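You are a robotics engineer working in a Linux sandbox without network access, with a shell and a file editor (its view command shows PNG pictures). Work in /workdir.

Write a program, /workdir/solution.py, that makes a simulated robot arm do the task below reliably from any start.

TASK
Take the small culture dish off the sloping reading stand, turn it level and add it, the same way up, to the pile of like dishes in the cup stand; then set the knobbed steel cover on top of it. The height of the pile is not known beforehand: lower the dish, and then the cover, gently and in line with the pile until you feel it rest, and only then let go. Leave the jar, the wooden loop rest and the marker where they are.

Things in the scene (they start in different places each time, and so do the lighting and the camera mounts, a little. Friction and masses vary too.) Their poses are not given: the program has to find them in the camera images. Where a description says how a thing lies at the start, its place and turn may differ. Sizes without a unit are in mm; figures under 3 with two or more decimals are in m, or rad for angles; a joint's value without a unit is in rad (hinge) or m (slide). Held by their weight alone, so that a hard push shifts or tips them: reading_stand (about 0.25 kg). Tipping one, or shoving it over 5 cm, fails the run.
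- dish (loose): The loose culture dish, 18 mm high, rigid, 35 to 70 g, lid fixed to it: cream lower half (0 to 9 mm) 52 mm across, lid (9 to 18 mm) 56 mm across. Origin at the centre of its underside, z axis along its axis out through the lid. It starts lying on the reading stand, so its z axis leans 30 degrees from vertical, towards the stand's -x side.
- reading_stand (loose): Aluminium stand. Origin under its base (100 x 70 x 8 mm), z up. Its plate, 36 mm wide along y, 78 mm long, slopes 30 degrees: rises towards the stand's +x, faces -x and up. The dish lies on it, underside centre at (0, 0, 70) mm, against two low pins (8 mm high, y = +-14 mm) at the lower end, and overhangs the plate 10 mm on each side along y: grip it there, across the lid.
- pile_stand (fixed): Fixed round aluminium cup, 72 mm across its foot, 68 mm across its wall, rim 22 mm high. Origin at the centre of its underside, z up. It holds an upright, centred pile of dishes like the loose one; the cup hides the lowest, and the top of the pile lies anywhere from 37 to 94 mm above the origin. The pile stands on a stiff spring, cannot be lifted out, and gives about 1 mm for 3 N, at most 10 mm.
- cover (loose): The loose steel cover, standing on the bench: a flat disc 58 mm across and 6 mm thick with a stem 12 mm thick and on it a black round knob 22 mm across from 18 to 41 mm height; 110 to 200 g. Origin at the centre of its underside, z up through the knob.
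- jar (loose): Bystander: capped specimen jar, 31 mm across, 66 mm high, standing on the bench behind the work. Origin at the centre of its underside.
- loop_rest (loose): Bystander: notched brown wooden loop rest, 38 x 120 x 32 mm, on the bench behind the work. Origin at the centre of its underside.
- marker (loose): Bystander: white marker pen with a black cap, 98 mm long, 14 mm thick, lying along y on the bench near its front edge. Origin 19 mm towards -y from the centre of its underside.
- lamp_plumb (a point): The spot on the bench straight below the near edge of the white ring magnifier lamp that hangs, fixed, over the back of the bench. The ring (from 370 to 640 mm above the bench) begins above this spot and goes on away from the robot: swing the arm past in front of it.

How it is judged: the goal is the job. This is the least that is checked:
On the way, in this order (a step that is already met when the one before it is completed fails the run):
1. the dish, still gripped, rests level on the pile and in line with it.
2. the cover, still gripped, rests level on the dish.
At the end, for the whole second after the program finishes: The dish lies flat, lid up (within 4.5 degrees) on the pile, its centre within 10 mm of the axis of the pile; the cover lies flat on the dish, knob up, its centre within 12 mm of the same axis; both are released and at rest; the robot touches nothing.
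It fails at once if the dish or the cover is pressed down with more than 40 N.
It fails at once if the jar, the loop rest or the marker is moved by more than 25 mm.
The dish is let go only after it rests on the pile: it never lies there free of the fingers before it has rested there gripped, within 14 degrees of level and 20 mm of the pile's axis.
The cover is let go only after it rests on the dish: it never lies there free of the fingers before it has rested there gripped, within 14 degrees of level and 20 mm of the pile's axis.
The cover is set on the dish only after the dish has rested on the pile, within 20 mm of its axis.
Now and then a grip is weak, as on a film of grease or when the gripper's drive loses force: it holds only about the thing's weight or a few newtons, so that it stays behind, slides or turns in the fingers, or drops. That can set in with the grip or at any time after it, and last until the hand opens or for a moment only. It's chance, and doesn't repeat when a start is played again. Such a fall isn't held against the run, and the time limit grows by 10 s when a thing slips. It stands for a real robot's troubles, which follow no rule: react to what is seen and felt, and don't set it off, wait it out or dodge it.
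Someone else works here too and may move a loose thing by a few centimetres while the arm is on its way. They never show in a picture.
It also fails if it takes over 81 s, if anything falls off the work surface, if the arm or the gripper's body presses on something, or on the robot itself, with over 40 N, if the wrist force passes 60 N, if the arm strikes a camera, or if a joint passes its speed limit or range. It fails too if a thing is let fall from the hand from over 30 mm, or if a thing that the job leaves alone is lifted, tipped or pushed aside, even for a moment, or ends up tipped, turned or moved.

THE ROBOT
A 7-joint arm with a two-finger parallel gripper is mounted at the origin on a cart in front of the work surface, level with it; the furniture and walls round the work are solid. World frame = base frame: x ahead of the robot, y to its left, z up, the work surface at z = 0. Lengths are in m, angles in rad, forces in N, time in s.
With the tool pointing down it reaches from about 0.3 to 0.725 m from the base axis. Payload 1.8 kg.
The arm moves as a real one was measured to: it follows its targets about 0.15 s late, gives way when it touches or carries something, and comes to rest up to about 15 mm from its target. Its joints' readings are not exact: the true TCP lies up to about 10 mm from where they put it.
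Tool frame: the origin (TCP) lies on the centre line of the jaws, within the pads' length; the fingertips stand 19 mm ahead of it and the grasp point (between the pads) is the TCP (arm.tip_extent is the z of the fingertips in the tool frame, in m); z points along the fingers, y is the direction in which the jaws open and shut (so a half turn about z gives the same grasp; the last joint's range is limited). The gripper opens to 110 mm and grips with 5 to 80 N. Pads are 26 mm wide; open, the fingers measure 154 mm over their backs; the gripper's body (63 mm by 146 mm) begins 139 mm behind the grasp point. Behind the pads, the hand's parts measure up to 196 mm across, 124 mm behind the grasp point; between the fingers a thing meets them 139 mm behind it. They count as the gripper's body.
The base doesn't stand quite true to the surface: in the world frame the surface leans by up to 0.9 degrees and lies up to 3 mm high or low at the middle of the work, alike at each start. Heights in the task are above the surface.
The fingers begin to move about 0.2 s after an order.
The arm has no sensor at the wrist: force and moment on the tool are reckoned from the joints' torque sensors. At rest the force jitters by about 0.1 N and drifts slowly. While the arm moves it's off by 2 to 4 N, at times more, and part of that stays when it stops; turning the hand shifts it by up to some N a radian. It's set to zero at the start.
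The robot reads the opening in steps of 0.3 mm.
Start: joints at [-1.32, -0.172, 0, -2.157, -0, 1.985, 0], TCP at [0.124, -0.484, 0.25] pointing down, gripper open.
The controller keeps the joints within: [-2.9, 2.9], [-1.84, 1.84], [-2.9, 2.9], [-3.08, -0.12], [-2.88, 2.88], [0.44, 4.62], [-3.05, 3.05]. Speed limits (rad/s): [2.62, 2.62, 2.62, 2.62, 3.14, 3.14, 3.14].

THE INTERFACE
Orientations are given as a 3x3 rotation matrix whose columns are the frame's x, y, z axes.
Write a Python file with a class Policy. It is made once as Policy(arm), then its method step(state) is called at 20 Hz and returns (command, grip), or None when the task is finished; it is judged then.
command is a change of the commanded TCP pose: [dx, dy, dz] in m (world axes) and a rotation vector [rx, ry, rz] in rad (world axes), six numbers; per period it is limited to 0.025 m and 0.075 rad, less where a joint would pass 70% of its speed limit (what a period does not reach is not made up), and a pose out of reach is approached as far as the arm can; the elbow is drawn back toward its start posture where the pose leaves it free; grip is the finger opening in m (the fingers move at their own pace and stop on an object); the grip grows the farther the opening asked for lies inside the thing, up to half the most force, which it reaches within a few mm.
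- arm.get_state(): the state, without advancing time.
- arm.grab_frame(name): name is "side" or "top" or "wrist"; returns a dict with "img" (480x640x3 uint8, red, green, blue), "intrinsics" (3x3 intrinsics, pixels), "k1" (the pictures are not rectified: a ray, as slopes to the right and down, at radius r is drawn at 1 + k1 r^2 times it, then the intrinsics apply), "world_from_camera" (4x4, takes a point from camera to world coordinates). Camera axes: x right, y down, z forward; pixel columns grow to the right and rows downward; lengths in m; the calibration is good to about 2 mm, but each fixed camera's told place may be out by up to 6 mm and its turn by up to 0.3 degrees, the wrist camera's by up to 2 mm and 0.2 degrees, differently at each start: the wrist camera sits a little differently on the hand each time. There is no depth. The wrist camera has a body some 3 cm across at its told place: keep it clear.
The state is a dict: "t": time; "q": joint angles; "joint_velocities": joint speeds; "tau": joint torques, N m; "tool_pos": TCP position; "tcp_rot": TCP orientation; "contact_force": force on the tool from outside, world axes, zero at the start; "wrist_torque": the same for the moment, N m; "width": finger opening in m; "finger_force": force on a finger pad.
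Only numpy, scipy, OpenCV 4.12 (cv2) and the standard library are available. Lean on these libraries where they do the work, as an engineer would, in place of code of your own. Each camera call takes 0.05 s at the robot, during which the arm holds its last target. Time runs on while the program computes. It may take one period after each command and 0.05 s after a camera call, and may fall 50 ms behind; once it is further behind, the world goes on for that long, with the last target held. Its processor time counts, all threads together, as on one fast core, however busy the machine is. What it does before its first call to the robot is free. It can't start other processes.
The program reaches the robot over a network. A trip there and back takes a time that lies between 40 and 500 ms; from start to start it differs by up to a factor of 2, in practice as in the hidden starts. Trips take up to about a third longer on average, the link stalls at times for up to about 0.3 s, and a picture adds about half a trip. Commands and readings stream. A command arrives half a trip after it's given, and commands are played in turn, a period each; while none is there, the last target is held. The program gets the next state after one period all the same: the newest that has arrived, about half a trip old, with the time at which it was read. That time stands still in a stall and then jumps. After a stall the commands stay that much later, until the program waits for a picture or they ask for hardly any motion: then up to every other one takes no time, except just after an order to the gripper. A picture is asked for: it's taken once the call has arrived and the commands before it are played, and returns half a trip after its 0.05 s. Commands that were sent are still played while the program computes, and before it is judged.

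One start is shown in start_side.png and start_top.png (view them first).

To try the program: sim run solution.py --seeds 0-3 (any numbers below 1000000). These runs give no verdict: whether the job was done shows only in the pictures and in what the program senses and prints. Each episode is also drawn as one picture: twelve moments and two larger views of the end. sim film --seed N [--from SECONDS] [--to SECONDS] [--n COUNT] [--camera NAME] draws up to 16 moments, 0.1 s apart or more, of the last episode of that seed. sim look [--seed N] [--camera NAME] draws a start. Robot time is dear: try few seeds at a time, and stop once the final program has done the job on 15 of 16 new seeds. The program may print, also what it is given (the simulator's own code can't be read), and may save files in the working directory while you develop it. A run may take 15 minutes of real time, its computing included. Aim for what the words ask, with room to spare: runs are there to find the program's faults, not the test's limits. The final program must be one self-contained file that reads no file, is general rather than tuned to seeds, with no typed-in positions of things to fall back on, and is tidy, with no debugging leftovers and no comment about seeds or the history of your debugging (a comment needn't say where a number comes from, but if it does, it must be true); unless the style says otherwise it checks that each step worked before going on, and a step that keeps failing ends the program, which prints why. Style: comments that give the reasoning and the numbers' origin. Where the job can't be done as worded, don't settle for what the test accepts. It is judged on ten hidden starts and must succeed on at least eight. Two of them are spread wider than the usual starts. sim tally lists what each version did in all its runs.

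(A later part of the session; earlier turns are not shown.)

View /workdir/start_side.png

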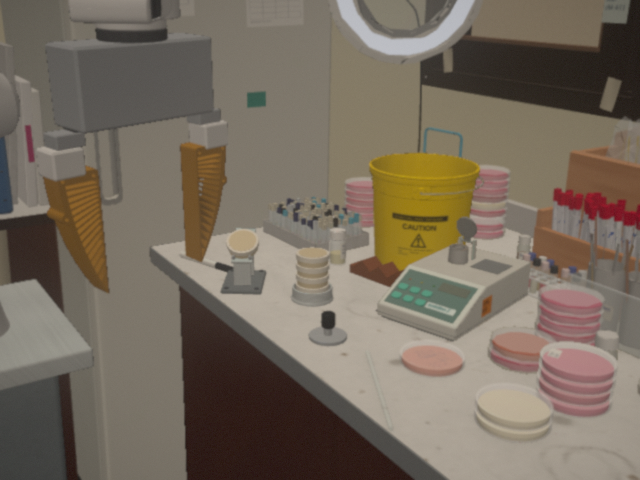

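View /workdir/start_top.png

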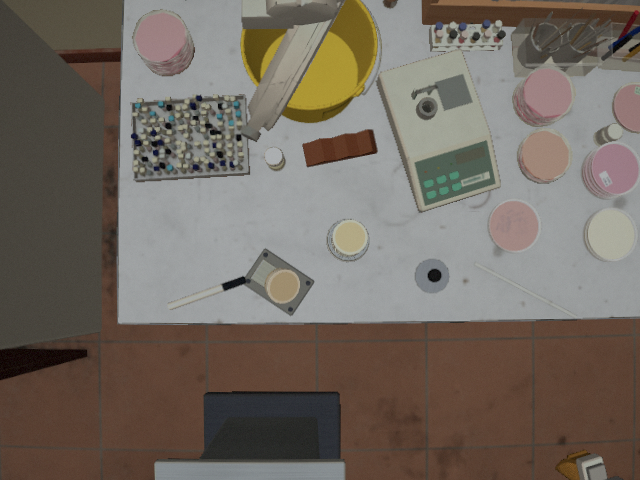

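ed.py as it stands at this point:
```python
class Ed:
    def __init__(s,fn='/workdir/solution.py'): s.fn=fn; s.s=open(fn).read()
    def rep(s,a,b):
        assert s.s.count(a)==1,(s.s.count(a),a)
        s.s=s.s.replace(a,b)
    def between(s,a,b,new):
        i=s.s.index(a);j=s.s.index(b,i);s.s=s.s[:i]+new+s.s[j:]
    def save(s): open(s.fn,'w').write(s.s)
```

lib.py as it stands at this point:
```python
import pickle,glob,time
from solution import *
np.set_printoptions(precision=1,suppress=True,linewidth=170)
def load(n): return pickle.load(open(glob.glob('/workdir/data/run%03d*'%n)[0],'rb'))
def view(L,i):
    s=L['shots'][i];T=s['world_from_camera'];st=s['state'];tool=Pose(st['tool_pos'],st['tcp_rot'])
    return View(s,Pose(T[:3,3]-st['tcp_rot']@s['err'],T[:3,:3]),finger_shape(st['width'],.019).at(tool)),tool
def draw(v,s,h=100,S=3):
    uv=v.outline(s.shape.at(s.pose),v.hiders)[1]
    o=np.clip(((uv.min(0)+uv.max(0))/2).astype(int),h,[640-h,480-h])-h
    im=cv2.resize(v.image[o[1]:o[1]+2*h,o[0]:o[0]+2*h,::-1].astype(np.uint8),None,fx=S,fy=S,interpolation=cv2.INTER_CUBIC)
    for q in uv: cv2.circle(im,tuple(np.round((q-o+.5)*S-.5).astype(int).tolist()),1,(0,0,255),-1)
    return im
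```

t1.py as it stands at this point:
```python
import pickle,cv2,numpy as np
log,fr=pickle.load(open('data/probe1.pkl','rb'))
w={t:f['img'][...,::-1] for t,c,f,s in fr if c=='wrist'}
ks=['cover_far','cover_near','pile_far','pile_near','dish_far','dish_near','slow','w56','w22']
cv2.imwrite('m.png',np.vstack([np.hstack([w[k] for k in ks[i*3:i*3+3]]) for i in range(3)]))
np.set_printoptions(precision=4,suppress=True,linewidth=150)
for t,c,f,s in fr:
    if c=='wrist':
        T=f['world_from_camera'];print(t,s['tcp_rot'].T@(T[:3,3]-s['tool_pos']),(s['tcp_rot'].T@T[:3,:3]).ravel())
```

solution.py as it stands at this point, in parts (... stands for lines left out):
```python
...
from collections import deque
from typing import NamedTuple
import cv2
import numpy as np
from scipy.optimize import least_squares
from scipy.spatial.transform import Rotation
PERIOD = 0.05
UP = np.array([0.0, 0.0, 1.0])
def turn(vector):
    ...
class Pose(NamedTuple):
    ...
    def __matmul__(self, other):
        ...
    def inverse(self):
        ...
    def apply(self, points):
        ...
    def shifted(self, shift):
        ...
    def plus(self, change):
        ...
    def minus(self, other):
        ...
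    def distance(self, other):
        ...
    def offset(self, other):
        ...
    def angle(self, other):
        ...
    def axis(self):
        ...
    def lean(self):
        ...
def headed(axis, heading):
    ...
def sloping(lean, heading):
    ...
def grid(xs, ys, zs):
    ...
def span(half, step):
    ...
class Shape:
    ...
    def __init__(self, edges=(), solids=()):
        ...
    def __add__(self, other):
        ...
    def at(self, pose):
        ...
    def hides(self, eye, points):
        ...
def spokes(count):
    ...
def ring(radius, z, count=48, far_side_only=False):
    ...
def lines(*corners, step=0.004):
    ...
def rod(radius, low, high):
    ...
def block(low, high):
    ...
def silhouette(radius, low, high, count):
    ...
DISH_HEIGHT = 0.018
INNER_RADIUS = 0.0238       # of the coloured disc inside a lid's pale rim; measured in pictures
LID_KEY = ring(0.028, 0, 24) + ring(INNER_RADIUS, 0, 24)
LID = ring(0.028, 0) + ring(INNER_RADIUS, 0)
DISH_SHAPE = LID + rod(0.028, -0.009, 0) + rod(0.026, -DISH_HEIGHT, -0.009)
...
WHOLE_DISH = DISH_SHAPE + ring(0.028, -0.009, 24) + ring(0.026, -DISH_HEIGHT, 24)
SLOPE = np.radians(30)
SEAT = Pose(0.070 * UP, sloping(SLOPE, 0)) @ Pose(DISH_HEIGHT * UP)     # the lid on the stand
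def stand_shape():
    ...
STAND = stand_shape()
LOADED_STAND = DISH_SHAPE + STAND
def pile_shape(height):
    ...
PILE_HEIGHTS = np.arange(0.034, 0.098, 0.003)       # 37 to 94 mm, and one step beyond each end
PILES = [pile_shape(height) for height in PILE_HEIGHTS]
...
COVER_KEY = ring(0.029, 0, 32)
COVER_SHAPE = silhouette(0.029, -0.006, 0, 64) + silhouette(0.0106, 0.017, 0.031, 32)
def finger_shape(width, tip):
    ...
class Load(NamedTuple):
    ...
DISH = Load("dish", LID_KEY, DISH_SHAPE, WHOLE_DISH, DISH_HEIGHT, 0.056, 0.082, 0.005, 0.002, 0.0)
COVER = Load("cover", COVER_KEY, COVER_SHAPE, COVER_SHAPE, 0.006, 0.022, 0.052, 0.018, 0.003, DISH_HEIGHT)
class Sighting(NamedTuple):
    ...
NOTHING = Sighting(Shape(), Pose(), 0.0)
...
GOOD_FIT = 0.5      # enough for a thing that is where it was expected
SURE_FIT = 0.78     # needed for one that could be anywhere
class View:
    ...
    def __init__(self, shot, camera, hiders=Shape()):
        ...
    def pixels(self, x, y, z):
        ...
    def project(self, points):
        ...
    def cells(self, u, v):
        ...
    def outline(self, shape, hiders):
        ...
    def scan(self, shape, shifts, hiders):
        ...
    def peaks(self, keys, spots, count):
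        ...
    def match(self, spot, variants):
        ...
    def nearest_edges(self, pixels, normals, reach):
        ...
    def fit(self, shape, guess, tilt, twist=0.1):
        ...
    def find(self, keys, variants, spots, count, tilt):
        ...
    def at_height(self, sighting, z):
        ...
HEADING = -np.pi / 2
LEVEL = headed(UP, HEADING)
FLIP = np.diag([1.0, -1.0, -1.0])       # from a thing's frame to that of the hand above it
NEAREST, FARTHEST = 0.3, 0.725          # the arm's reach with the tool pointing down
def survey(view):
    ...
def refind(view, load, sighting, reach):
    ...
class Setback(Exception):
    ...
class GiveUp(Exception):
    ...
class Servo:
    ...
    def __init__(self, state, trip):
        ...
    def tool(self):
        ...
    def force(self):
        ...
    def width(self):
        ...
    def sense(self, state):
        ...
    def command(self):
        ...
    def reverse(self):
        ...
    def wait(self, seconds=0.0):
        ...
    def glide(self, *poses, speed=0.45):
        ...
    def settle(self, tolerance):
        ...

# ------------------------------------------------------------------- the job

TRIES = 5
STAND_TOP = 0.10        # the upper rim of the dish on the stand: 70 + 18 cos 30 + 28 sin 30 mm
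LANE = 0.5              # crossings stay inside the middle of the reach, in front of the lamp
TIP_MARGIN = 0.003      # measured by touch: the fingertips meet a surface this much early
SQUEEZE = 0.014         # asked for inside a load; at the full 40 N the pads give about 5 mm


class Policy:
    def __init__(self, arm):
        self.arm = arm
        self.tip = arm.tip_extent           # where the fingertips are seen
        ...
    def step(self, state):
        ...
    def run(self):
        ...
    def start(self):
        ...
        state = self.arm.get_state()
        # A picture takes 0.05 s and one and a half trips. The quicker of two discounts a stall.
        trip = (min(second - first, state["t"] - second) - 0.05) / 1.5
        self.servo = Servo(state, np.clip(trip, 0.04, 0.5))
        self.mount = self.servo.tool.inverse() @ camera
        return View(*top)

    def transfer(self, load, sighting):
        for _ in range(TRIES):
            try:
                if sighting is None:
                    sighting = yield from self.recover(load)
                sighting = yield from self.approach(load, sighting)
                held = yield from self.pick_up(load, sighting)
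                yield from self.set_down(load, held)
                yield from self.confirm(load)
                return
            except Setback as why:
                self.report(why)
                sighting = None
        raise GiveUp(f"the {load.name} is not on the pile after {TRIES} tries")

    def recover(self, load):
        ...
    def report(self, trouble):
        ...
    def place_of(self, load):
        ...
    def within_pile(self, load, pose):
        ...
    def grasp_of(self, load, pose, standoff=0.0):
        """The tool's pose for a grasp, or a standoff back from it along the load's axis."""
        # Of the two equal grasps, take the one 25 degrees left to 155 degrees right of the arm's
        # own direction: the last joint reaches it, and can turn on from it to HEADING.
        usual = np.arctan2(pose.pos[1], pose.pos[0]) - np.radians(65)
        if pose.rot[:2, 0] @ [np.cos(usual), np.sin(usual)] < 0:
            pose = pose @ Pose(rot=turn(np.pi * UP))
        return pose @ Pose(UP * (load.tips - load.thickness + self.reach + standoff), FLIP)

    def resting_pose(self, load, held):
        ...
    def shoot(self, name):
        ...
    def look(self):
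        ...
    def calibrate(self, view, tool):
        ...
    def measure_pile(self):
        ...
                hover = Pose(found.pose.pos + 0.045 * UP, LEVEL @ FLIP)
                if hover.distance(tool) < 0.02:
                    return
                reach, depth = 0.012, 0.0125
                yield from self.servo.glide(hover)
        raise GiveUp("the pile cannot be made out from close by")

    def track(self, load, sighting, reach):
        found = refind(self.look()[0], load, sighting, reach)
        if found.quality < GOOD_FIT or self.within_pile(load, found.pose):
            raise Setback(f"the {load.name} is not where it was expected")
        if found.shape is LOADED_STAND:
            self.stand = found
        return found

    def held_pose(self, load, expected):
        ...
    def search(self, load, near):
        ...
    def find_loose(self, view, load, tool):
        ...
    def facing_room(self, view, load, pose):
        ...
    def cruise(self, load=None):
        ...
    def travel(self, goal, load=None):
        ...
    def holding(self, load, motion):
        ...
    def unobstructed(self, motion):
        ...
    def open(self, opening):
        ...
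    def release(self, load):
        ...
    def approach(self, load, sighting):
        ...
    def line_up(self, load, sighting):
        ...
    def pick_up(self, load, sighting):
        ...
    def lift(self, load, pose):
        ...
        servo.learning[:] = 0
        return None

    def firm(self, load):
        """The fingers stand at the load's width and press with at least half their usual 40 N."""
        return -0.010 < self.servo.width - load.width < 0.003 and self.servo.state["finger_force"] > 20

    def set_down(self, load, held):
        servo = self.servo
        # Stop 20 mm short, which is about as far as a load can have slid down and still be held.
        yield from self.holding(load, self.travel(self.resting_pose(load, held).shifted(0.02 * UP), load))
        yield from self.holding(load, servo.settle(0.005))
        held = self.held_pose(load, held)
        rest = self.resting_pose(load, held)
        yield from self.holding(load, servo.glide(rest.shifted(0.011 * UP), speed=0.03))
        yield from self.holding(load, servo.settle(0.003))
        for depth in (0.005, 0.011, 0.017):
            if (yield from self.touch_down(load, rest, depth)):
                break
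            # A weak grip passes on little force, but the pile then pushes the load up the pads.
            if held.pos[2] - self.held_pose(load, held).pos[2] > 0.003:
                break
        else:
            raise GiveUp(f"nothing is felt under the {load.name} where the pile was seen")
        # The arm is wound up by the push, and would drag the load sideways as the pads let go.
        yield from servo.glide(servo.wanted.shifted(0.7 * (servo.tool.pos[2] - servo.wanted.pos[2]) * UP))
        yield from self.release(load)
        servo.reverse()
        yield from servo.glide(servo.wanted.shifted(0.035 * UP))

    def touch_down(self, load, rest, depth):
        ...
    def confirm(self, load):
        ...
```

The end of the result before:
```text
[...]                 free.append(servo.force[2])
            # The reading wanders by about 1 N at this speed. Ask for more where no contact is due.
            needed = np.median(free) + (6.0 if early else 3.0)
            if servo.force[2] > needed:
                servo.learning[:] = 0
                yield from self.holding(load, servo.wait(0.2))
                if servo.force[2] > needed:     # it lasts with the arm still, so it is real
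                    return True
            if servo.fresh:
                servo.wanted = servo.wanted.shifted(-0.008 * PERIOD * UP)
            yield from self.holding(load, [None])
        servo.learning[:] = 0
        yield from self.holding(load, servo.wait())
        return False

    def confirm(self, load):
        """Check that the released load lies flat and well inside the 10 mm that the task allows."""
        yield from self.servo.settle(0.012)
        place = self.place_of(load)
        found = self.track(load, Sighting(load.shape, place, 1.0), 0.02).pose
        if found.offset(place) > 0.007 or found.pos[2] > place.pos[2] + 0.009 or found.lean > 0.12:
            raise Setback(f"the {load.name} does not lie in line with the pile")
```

```bash
cd /workdir; python3 - <<'E'
from ed import Ed
e=Ed()
e.between("        # Of the two equal grasps","            pose = pose @ Pose(rot=turn(np.pi",'''        # There are two equal grasps. A hand that is lined up with one of them keeps to it.
        usual = self.servo.wanted.rot[:, 0]
        if abs(pose.rot[:, 0] @ usual) < 0.9:
            # Otherwise take the one from 25 degrees left to 155 degrees right of the arm's own
            # direction: the last joint reaches it, and can turn on from it to HEADING.
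            usual = headed(UP, np.arctan2(pose.pos[1], pose.pos[0]) - np.radians(65))[:, 0]
        if pose.rot[:, 0] @ usual < 0:
''')
e.rep("at the full 40 N the pads give about 5 mm","at the full 40 N the pads give 4 to 8 mm")
e.rep('''            raise GiveUp(f"nothing is felt''','''            raise GiveUp(f"nothing is felt''')
e.rep('''        for depth in (0.005, 0.011, 0.017):
''','''        # The pictures place the pile to about 3 mm, so contact is due within the first depth.
        for depth in (0.005, 0.011, 0.017):
''')
e.rep('''    def set_down(self, load, held):
''','''    def set_down(self, load, held):
        """Carry the load over the pile, lower it until it rests, let go and back away."""
''')
e.rep('''    def transfer(self, load, sighting):
''','''    def transfer(self, load, sighting):
        """Put a load in its place on the pile; without a sighting it has to be found first."""
''')
e.rep('''    def track(self, load, sighting, reach):
''','''    def track(self, load, sighting, reach):
        """A new sighting of the load, within reach of the given one."""
''')
e.save()
E
python3 - <<'E'
from lib import *
np.set_printoptions(precision=2)
lo=np.array([-2.9,-1.84,-2.9,-3.08,-2.88,.44,-3.05]);hi=np.array([2.9,1.84,2.9,-.12,2.88,4.62,3.05])
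for n in range(16,26):
    L=load(n);S=L['states'];q=np.array([l['q'] for l in S]);w=np.array([l['want'][2] for l in S]);F=np.array([l['contact_force'][2] for l in S]);z=np.array([l['tool_pos'][2] for l in S])
    k=np.abs(np.diff(w)+.0004)<1e-7;out=[];i=0
    while i<len(k):
        if k[i]:
            j=i
            while j<len(k) and k[j:j+8].any(): j+=1
            if j-i>20:
                m=np.arange(i,j);m=m[z[m]>z[j]+.0035];out.append(round(float((F[m]-np.median(F[m])).max()),1))
            i=j
        i+=1
    print(n,'joint margin',np.minimum(q-lo,hi-q).min(0),'free-descent force excess',out)
E
for s in $(seq 100 179); do p=$(sim look --seed $s --camera top | sed 's/picture: //'); mv $p looks/top_$s.png; done
cat > t12.py <<'E'
from lib import *
log,fr=pickle.load(open('data/probe1.pkl','rb'))
f=fr[0][2];T=f['world_from_camera'];R=[];ims=[]
for s in range(100,180):
    img=cv2.imread(f'looks/top_{s}.png');v=View(dict(f,img=img[...,::-1].copy()),Pose(T[:3,3],T[:3,:3]))
    try: r=survey(v)
    except GiveUp as e: print(s,e);continue
    R.append([s]+[x.quality for x in r]+[np.degrees(np.arctan2(r[0].pose.rot[1,0],r[0].pose.rot[0,0]))]+[r[a].pose.offset(r[b].pose)*1e3 for a,b in((0,1),(0,2),(1,2))])
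    for x,c in zip(r,((0,0,255),(0,200,0),(255,0,0))): cv2.circle(img,tuple(v.project(x.pose.pos[None])[0].round().astype(int).tolist()),26,c,2)
    ims.append(cv2.resize(img[130:340,100:520],None,fx=.55,fy=.55,interpolation=cv2.INTER_AREA))
R=np.array(R);np.set_printoptions(precision=2);print(R.min(0),R.max(0),sep='\n');print(R[np.argsort(R[:,4])][[0,1,2,-2,-1]]);print(R[np.argsort(R[:,2])][:3]);print(R[np.argsort(R[:,7])][:3]);print(R[np.argsort(R[:,5])][:3])
while len(ims)%8: ims.append(ims[0]*0)
cv2.imwrite('m.png',np.vstack([np.hstack(ims[i:i+8]) for i in range(0,len(ims),8)]))
E
OMP_NUM_THREADS=1 python3 t12.py
```

View /workdir/m.png

```text
16 joint margin [1.58 1.26 2.14 0.49 2.29 1.55 1.33] free-descent force excess [2.2, 1.0]
17 joint margin [1.58 1.16 2.07 0.43 2.09 1.55 1.23] free-descent force excess [1.2, 0.8]
18 joint margin [1.58 1.16 2.04 0.43 2.29 1.54 0.93] free-descent force excess [0.7, 1.4]
19 joint margin [1.58 1.53 2.39 0.67 2.1  1.55 1.56] free-descent force excess [0.7, 1.1]
20 joint margin [1.58 1.16 2.04 0.43 2.29 1.54 0.94] free-descent force excess [0.8, 0.7]
21 joint margin [1.58 1.48 2.32 0.37 1.81 1.55 1.32] free-descent force excess [0.6, 0.4]
22 joint margin [1.58 1.36 2.21 0.56 2.17 1.55 0.81] free-descent force excess [0.6, 1.4]
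23 joint margin [1.58 1.25 2.09 0.49 2.27 1.51 1.26] free-descent force excess [1.2, 0.5]
24 joint margin [1.58 1.29 2.15 0.52 2.42 1.37 1.37] free-descent force excess [0.5, 0.7]
25 joint margin [1.58 1.4  2.36 0.28 1.77 1.55 1.3 ] free-descent force excess [0.4, 0.5]
[100.     0.7    0.46   0.83  28.42 112.42 102.26  95.17]
[179.     1.     0.95   1.   100.03 361.7  462.93 512.38]
[[112.     0.94   0.58   1.    28.42 188.62 233.91  96.27]
 [131.     0.91   0.67   1.    37.43 185.74 303.68 137.7 ]
 [100.     0.96   0.79   0.91  41.83 231.23 379.94 152.45]
 [124.     0.82   0.67   0.96  99.73 134.16 183.33 299.01]
 [168.     0.92   0.79   1.   100.03 223.31 355.87 138.07]]
[[105.     0.86   0.46   1.    66.17 145.54 352.02 208.82]
 [119.     0.78   0.55   1.    62.29 182.97 301.63 123.95]
 [160.     0.82   0.58   1.    82.03 339.05 152.36 487.1 ]]
[[150.     0.91   0.65   1.    50.91 286.81 379.84  95.17]
 [112.     0.94   0.58   1.    28.42 188.62 233.91  96.27]
 [122.     0.96   0.73   1.    48.46 161.69 232.97  97.04]]
[[143.     0.99   0.7    1.    81.67 112.42 279.13 181.75]
 [121.     0.92   0.79   0.97  87.12 122.93 243.75 137.81]
 [163.     0.98   0.84   0.83  74.95 123.72 254.57 132.91]]
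```

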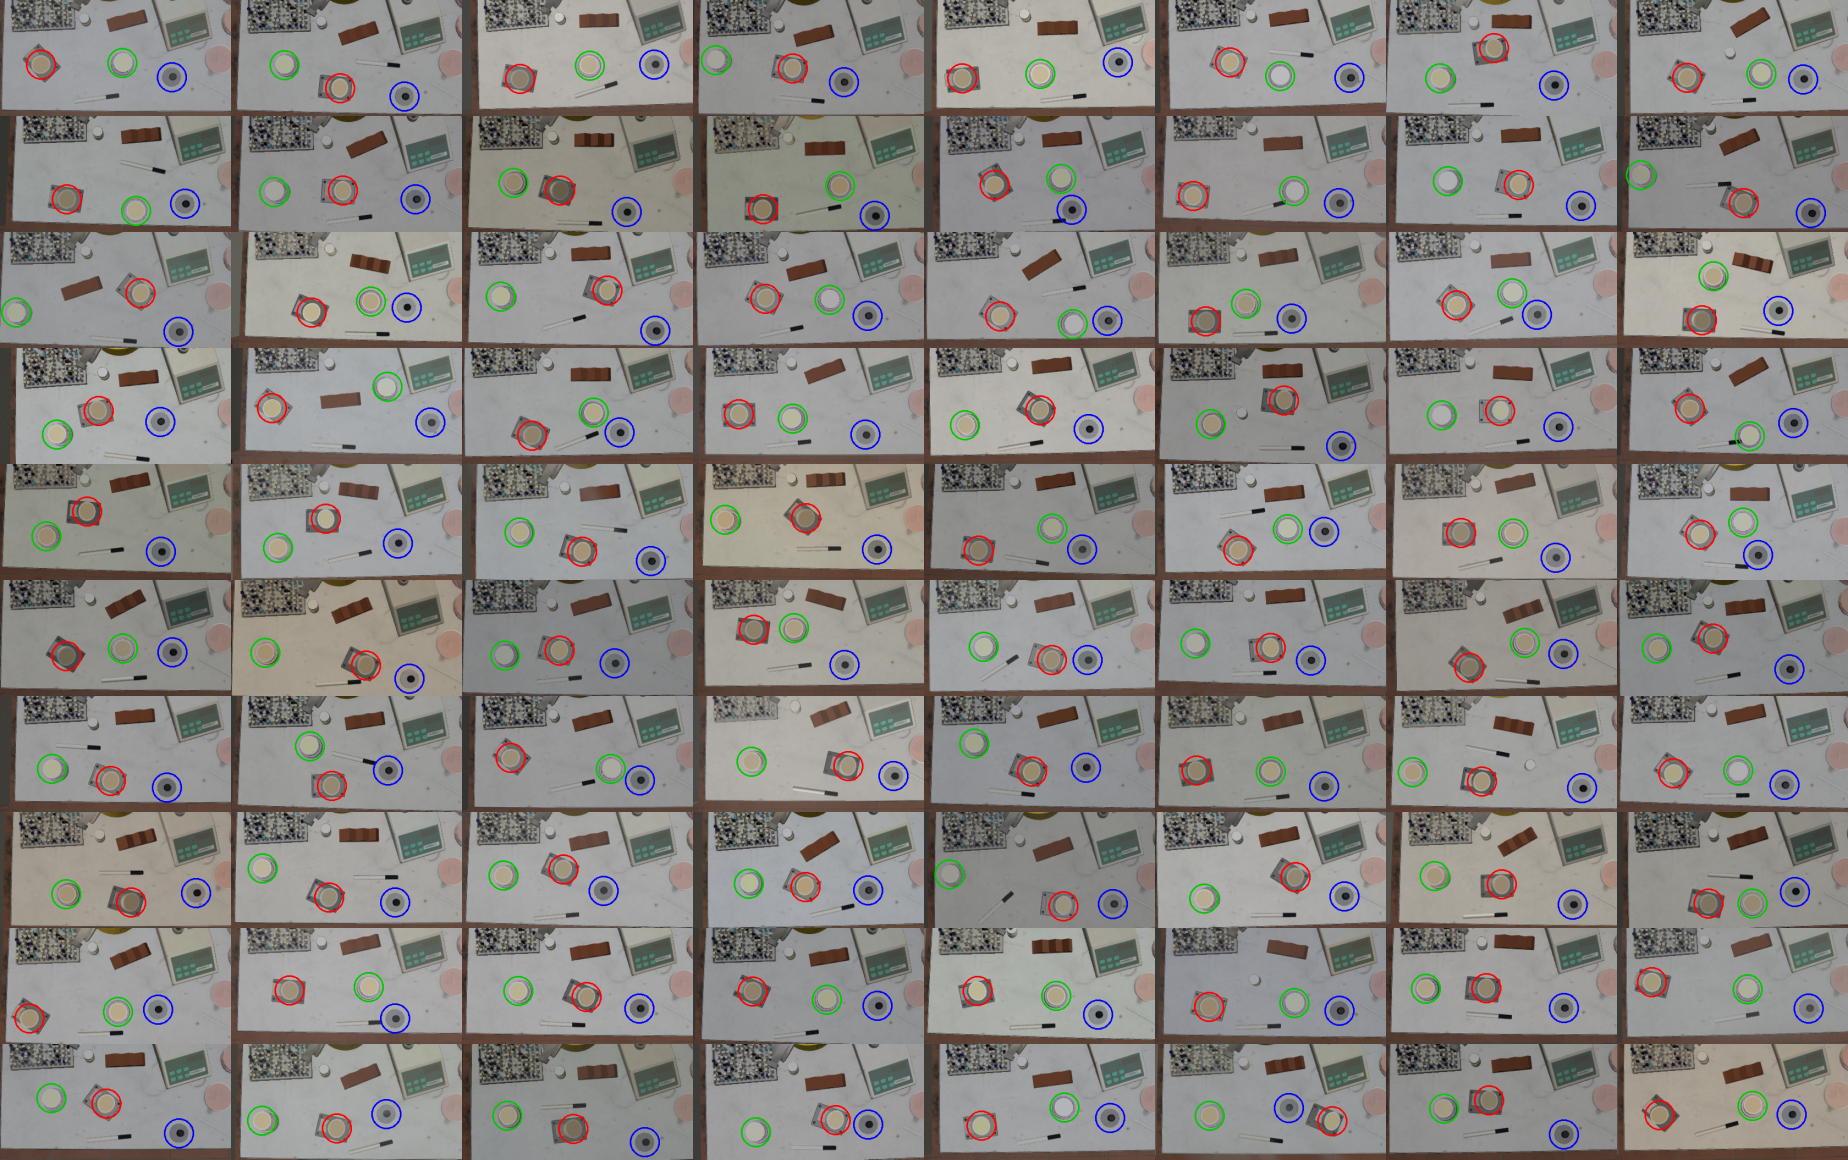

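```bash
cd /workdir; cat > t13.py <<'E'
from lib import *
log,fr=pickle.load(open('data/probe1.pkl','rb'))
f=fr[0][2];T=f['world_from_camera'];R=[]
for s in list(range(3,23))+list(range(100,180)):
    img=cv2.imread(f'looks/top_{s}.png');v=View(dict(f,img=img[...,::-1].copy()),Pose(T[:3,3],T[:3,:3]))
    r=survey(v)
    col=img[280:370,300:330].astype(int).mean(1);red=(col[:,2]-col[:,0]>20)&(col[:,2]-col[:,1]>18)
    edge=280+np.where(~red)[0].max();dx=(edge-319)*.00164
    p=r[0].pose.pos+[dx,0,0];n=r[0].pose.axis;j7=p+n*(.329+.009+.09);d=j7-[0,0,.333];u=d-n*(d@n);w=d-.088*u/np.linalg.norm(u)
    D=np.linalg.norm(w);q4=-(np.pi+.467-np.arccos((.3266**2+.3928**2-D*D)/(2*.3266*.3928)))
    pl=r[1].pose.pos+[dx,0,0]
    R.append([s,*p[:2],np.degrees(np.arctan2(-n[1],-n[0])),q4,*pl[:2],np.hypot(pl[0]-.597,pl[1]+.04)])
R=np.array(R);np.set_printoptions(precision=3);print(R[np.argsort(R[:,4])][:6]);print(R[np.argsort(R[:,7])][:6]);print(R[np.argsort(-R[:,1])][:4])
L=load(25);q=np.array([l['q'] for l in L['states']]);i=q[:,3].argmin();print(L['states'][i]['t'],q[i])
E
OMP_NUM_THREADS=1 python3 t13.py
```

```text
[[  4.      0.51    0.136  46.418  -2.766   0.597  -0.134   0.094]
 [179.      0.512   0.095  48.14   -2.736   0.534  -0.168   0.142]
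 [112.      0.544   0.016  29.102  -2.733   0.558  -0.172   0.138]
 [164.      0.484   0.134  59.096  -2.728   0.497  -0.117   0.126]
 [146.      0.466  -0.02   51.595  -2.72    0.532  -0.177   0.152]
 [155.      0.494   0.056  53.144  -2.72    0.499  -0.127   0.131]]
[[123.      0.46   -0.024  87.945  -2.279   0.586  -0.058   0.021]
 [149.      0.468  -0.068  91.439  -2.128   0.583  -0.006   0.037]
 [143.      0.56    0.042  81.626  -2.14    0.563  -0.071   0.046]
 [ 21.      0.54    0.056  39.152  -2.708   0.569  -0.094   0.061]
 [  3.      0.472  -0.146  87.638  -1.989   0.556   0.014   0.068]
 [121.      0.482   0.072  91.924  -2.288   0.529  -0.042   0.068]]
[[106.      0.606  -0.092 101.457  -1.35    0.525   0.061   0.124]
 [129.      0.581  -0.15   82.375  -1.686   0.519   0.061   0.128]
 [ 12.      0.574  -0.077  73.02   -2.029   0.514   0.109   0.171]
 [132.      0.572  -0.032  84.886  -1.931   0.504   0.092   0.161]]
8.3083 [-0.173 -0.406  0.053 -2.805  0.853  2.654  1.718]
```

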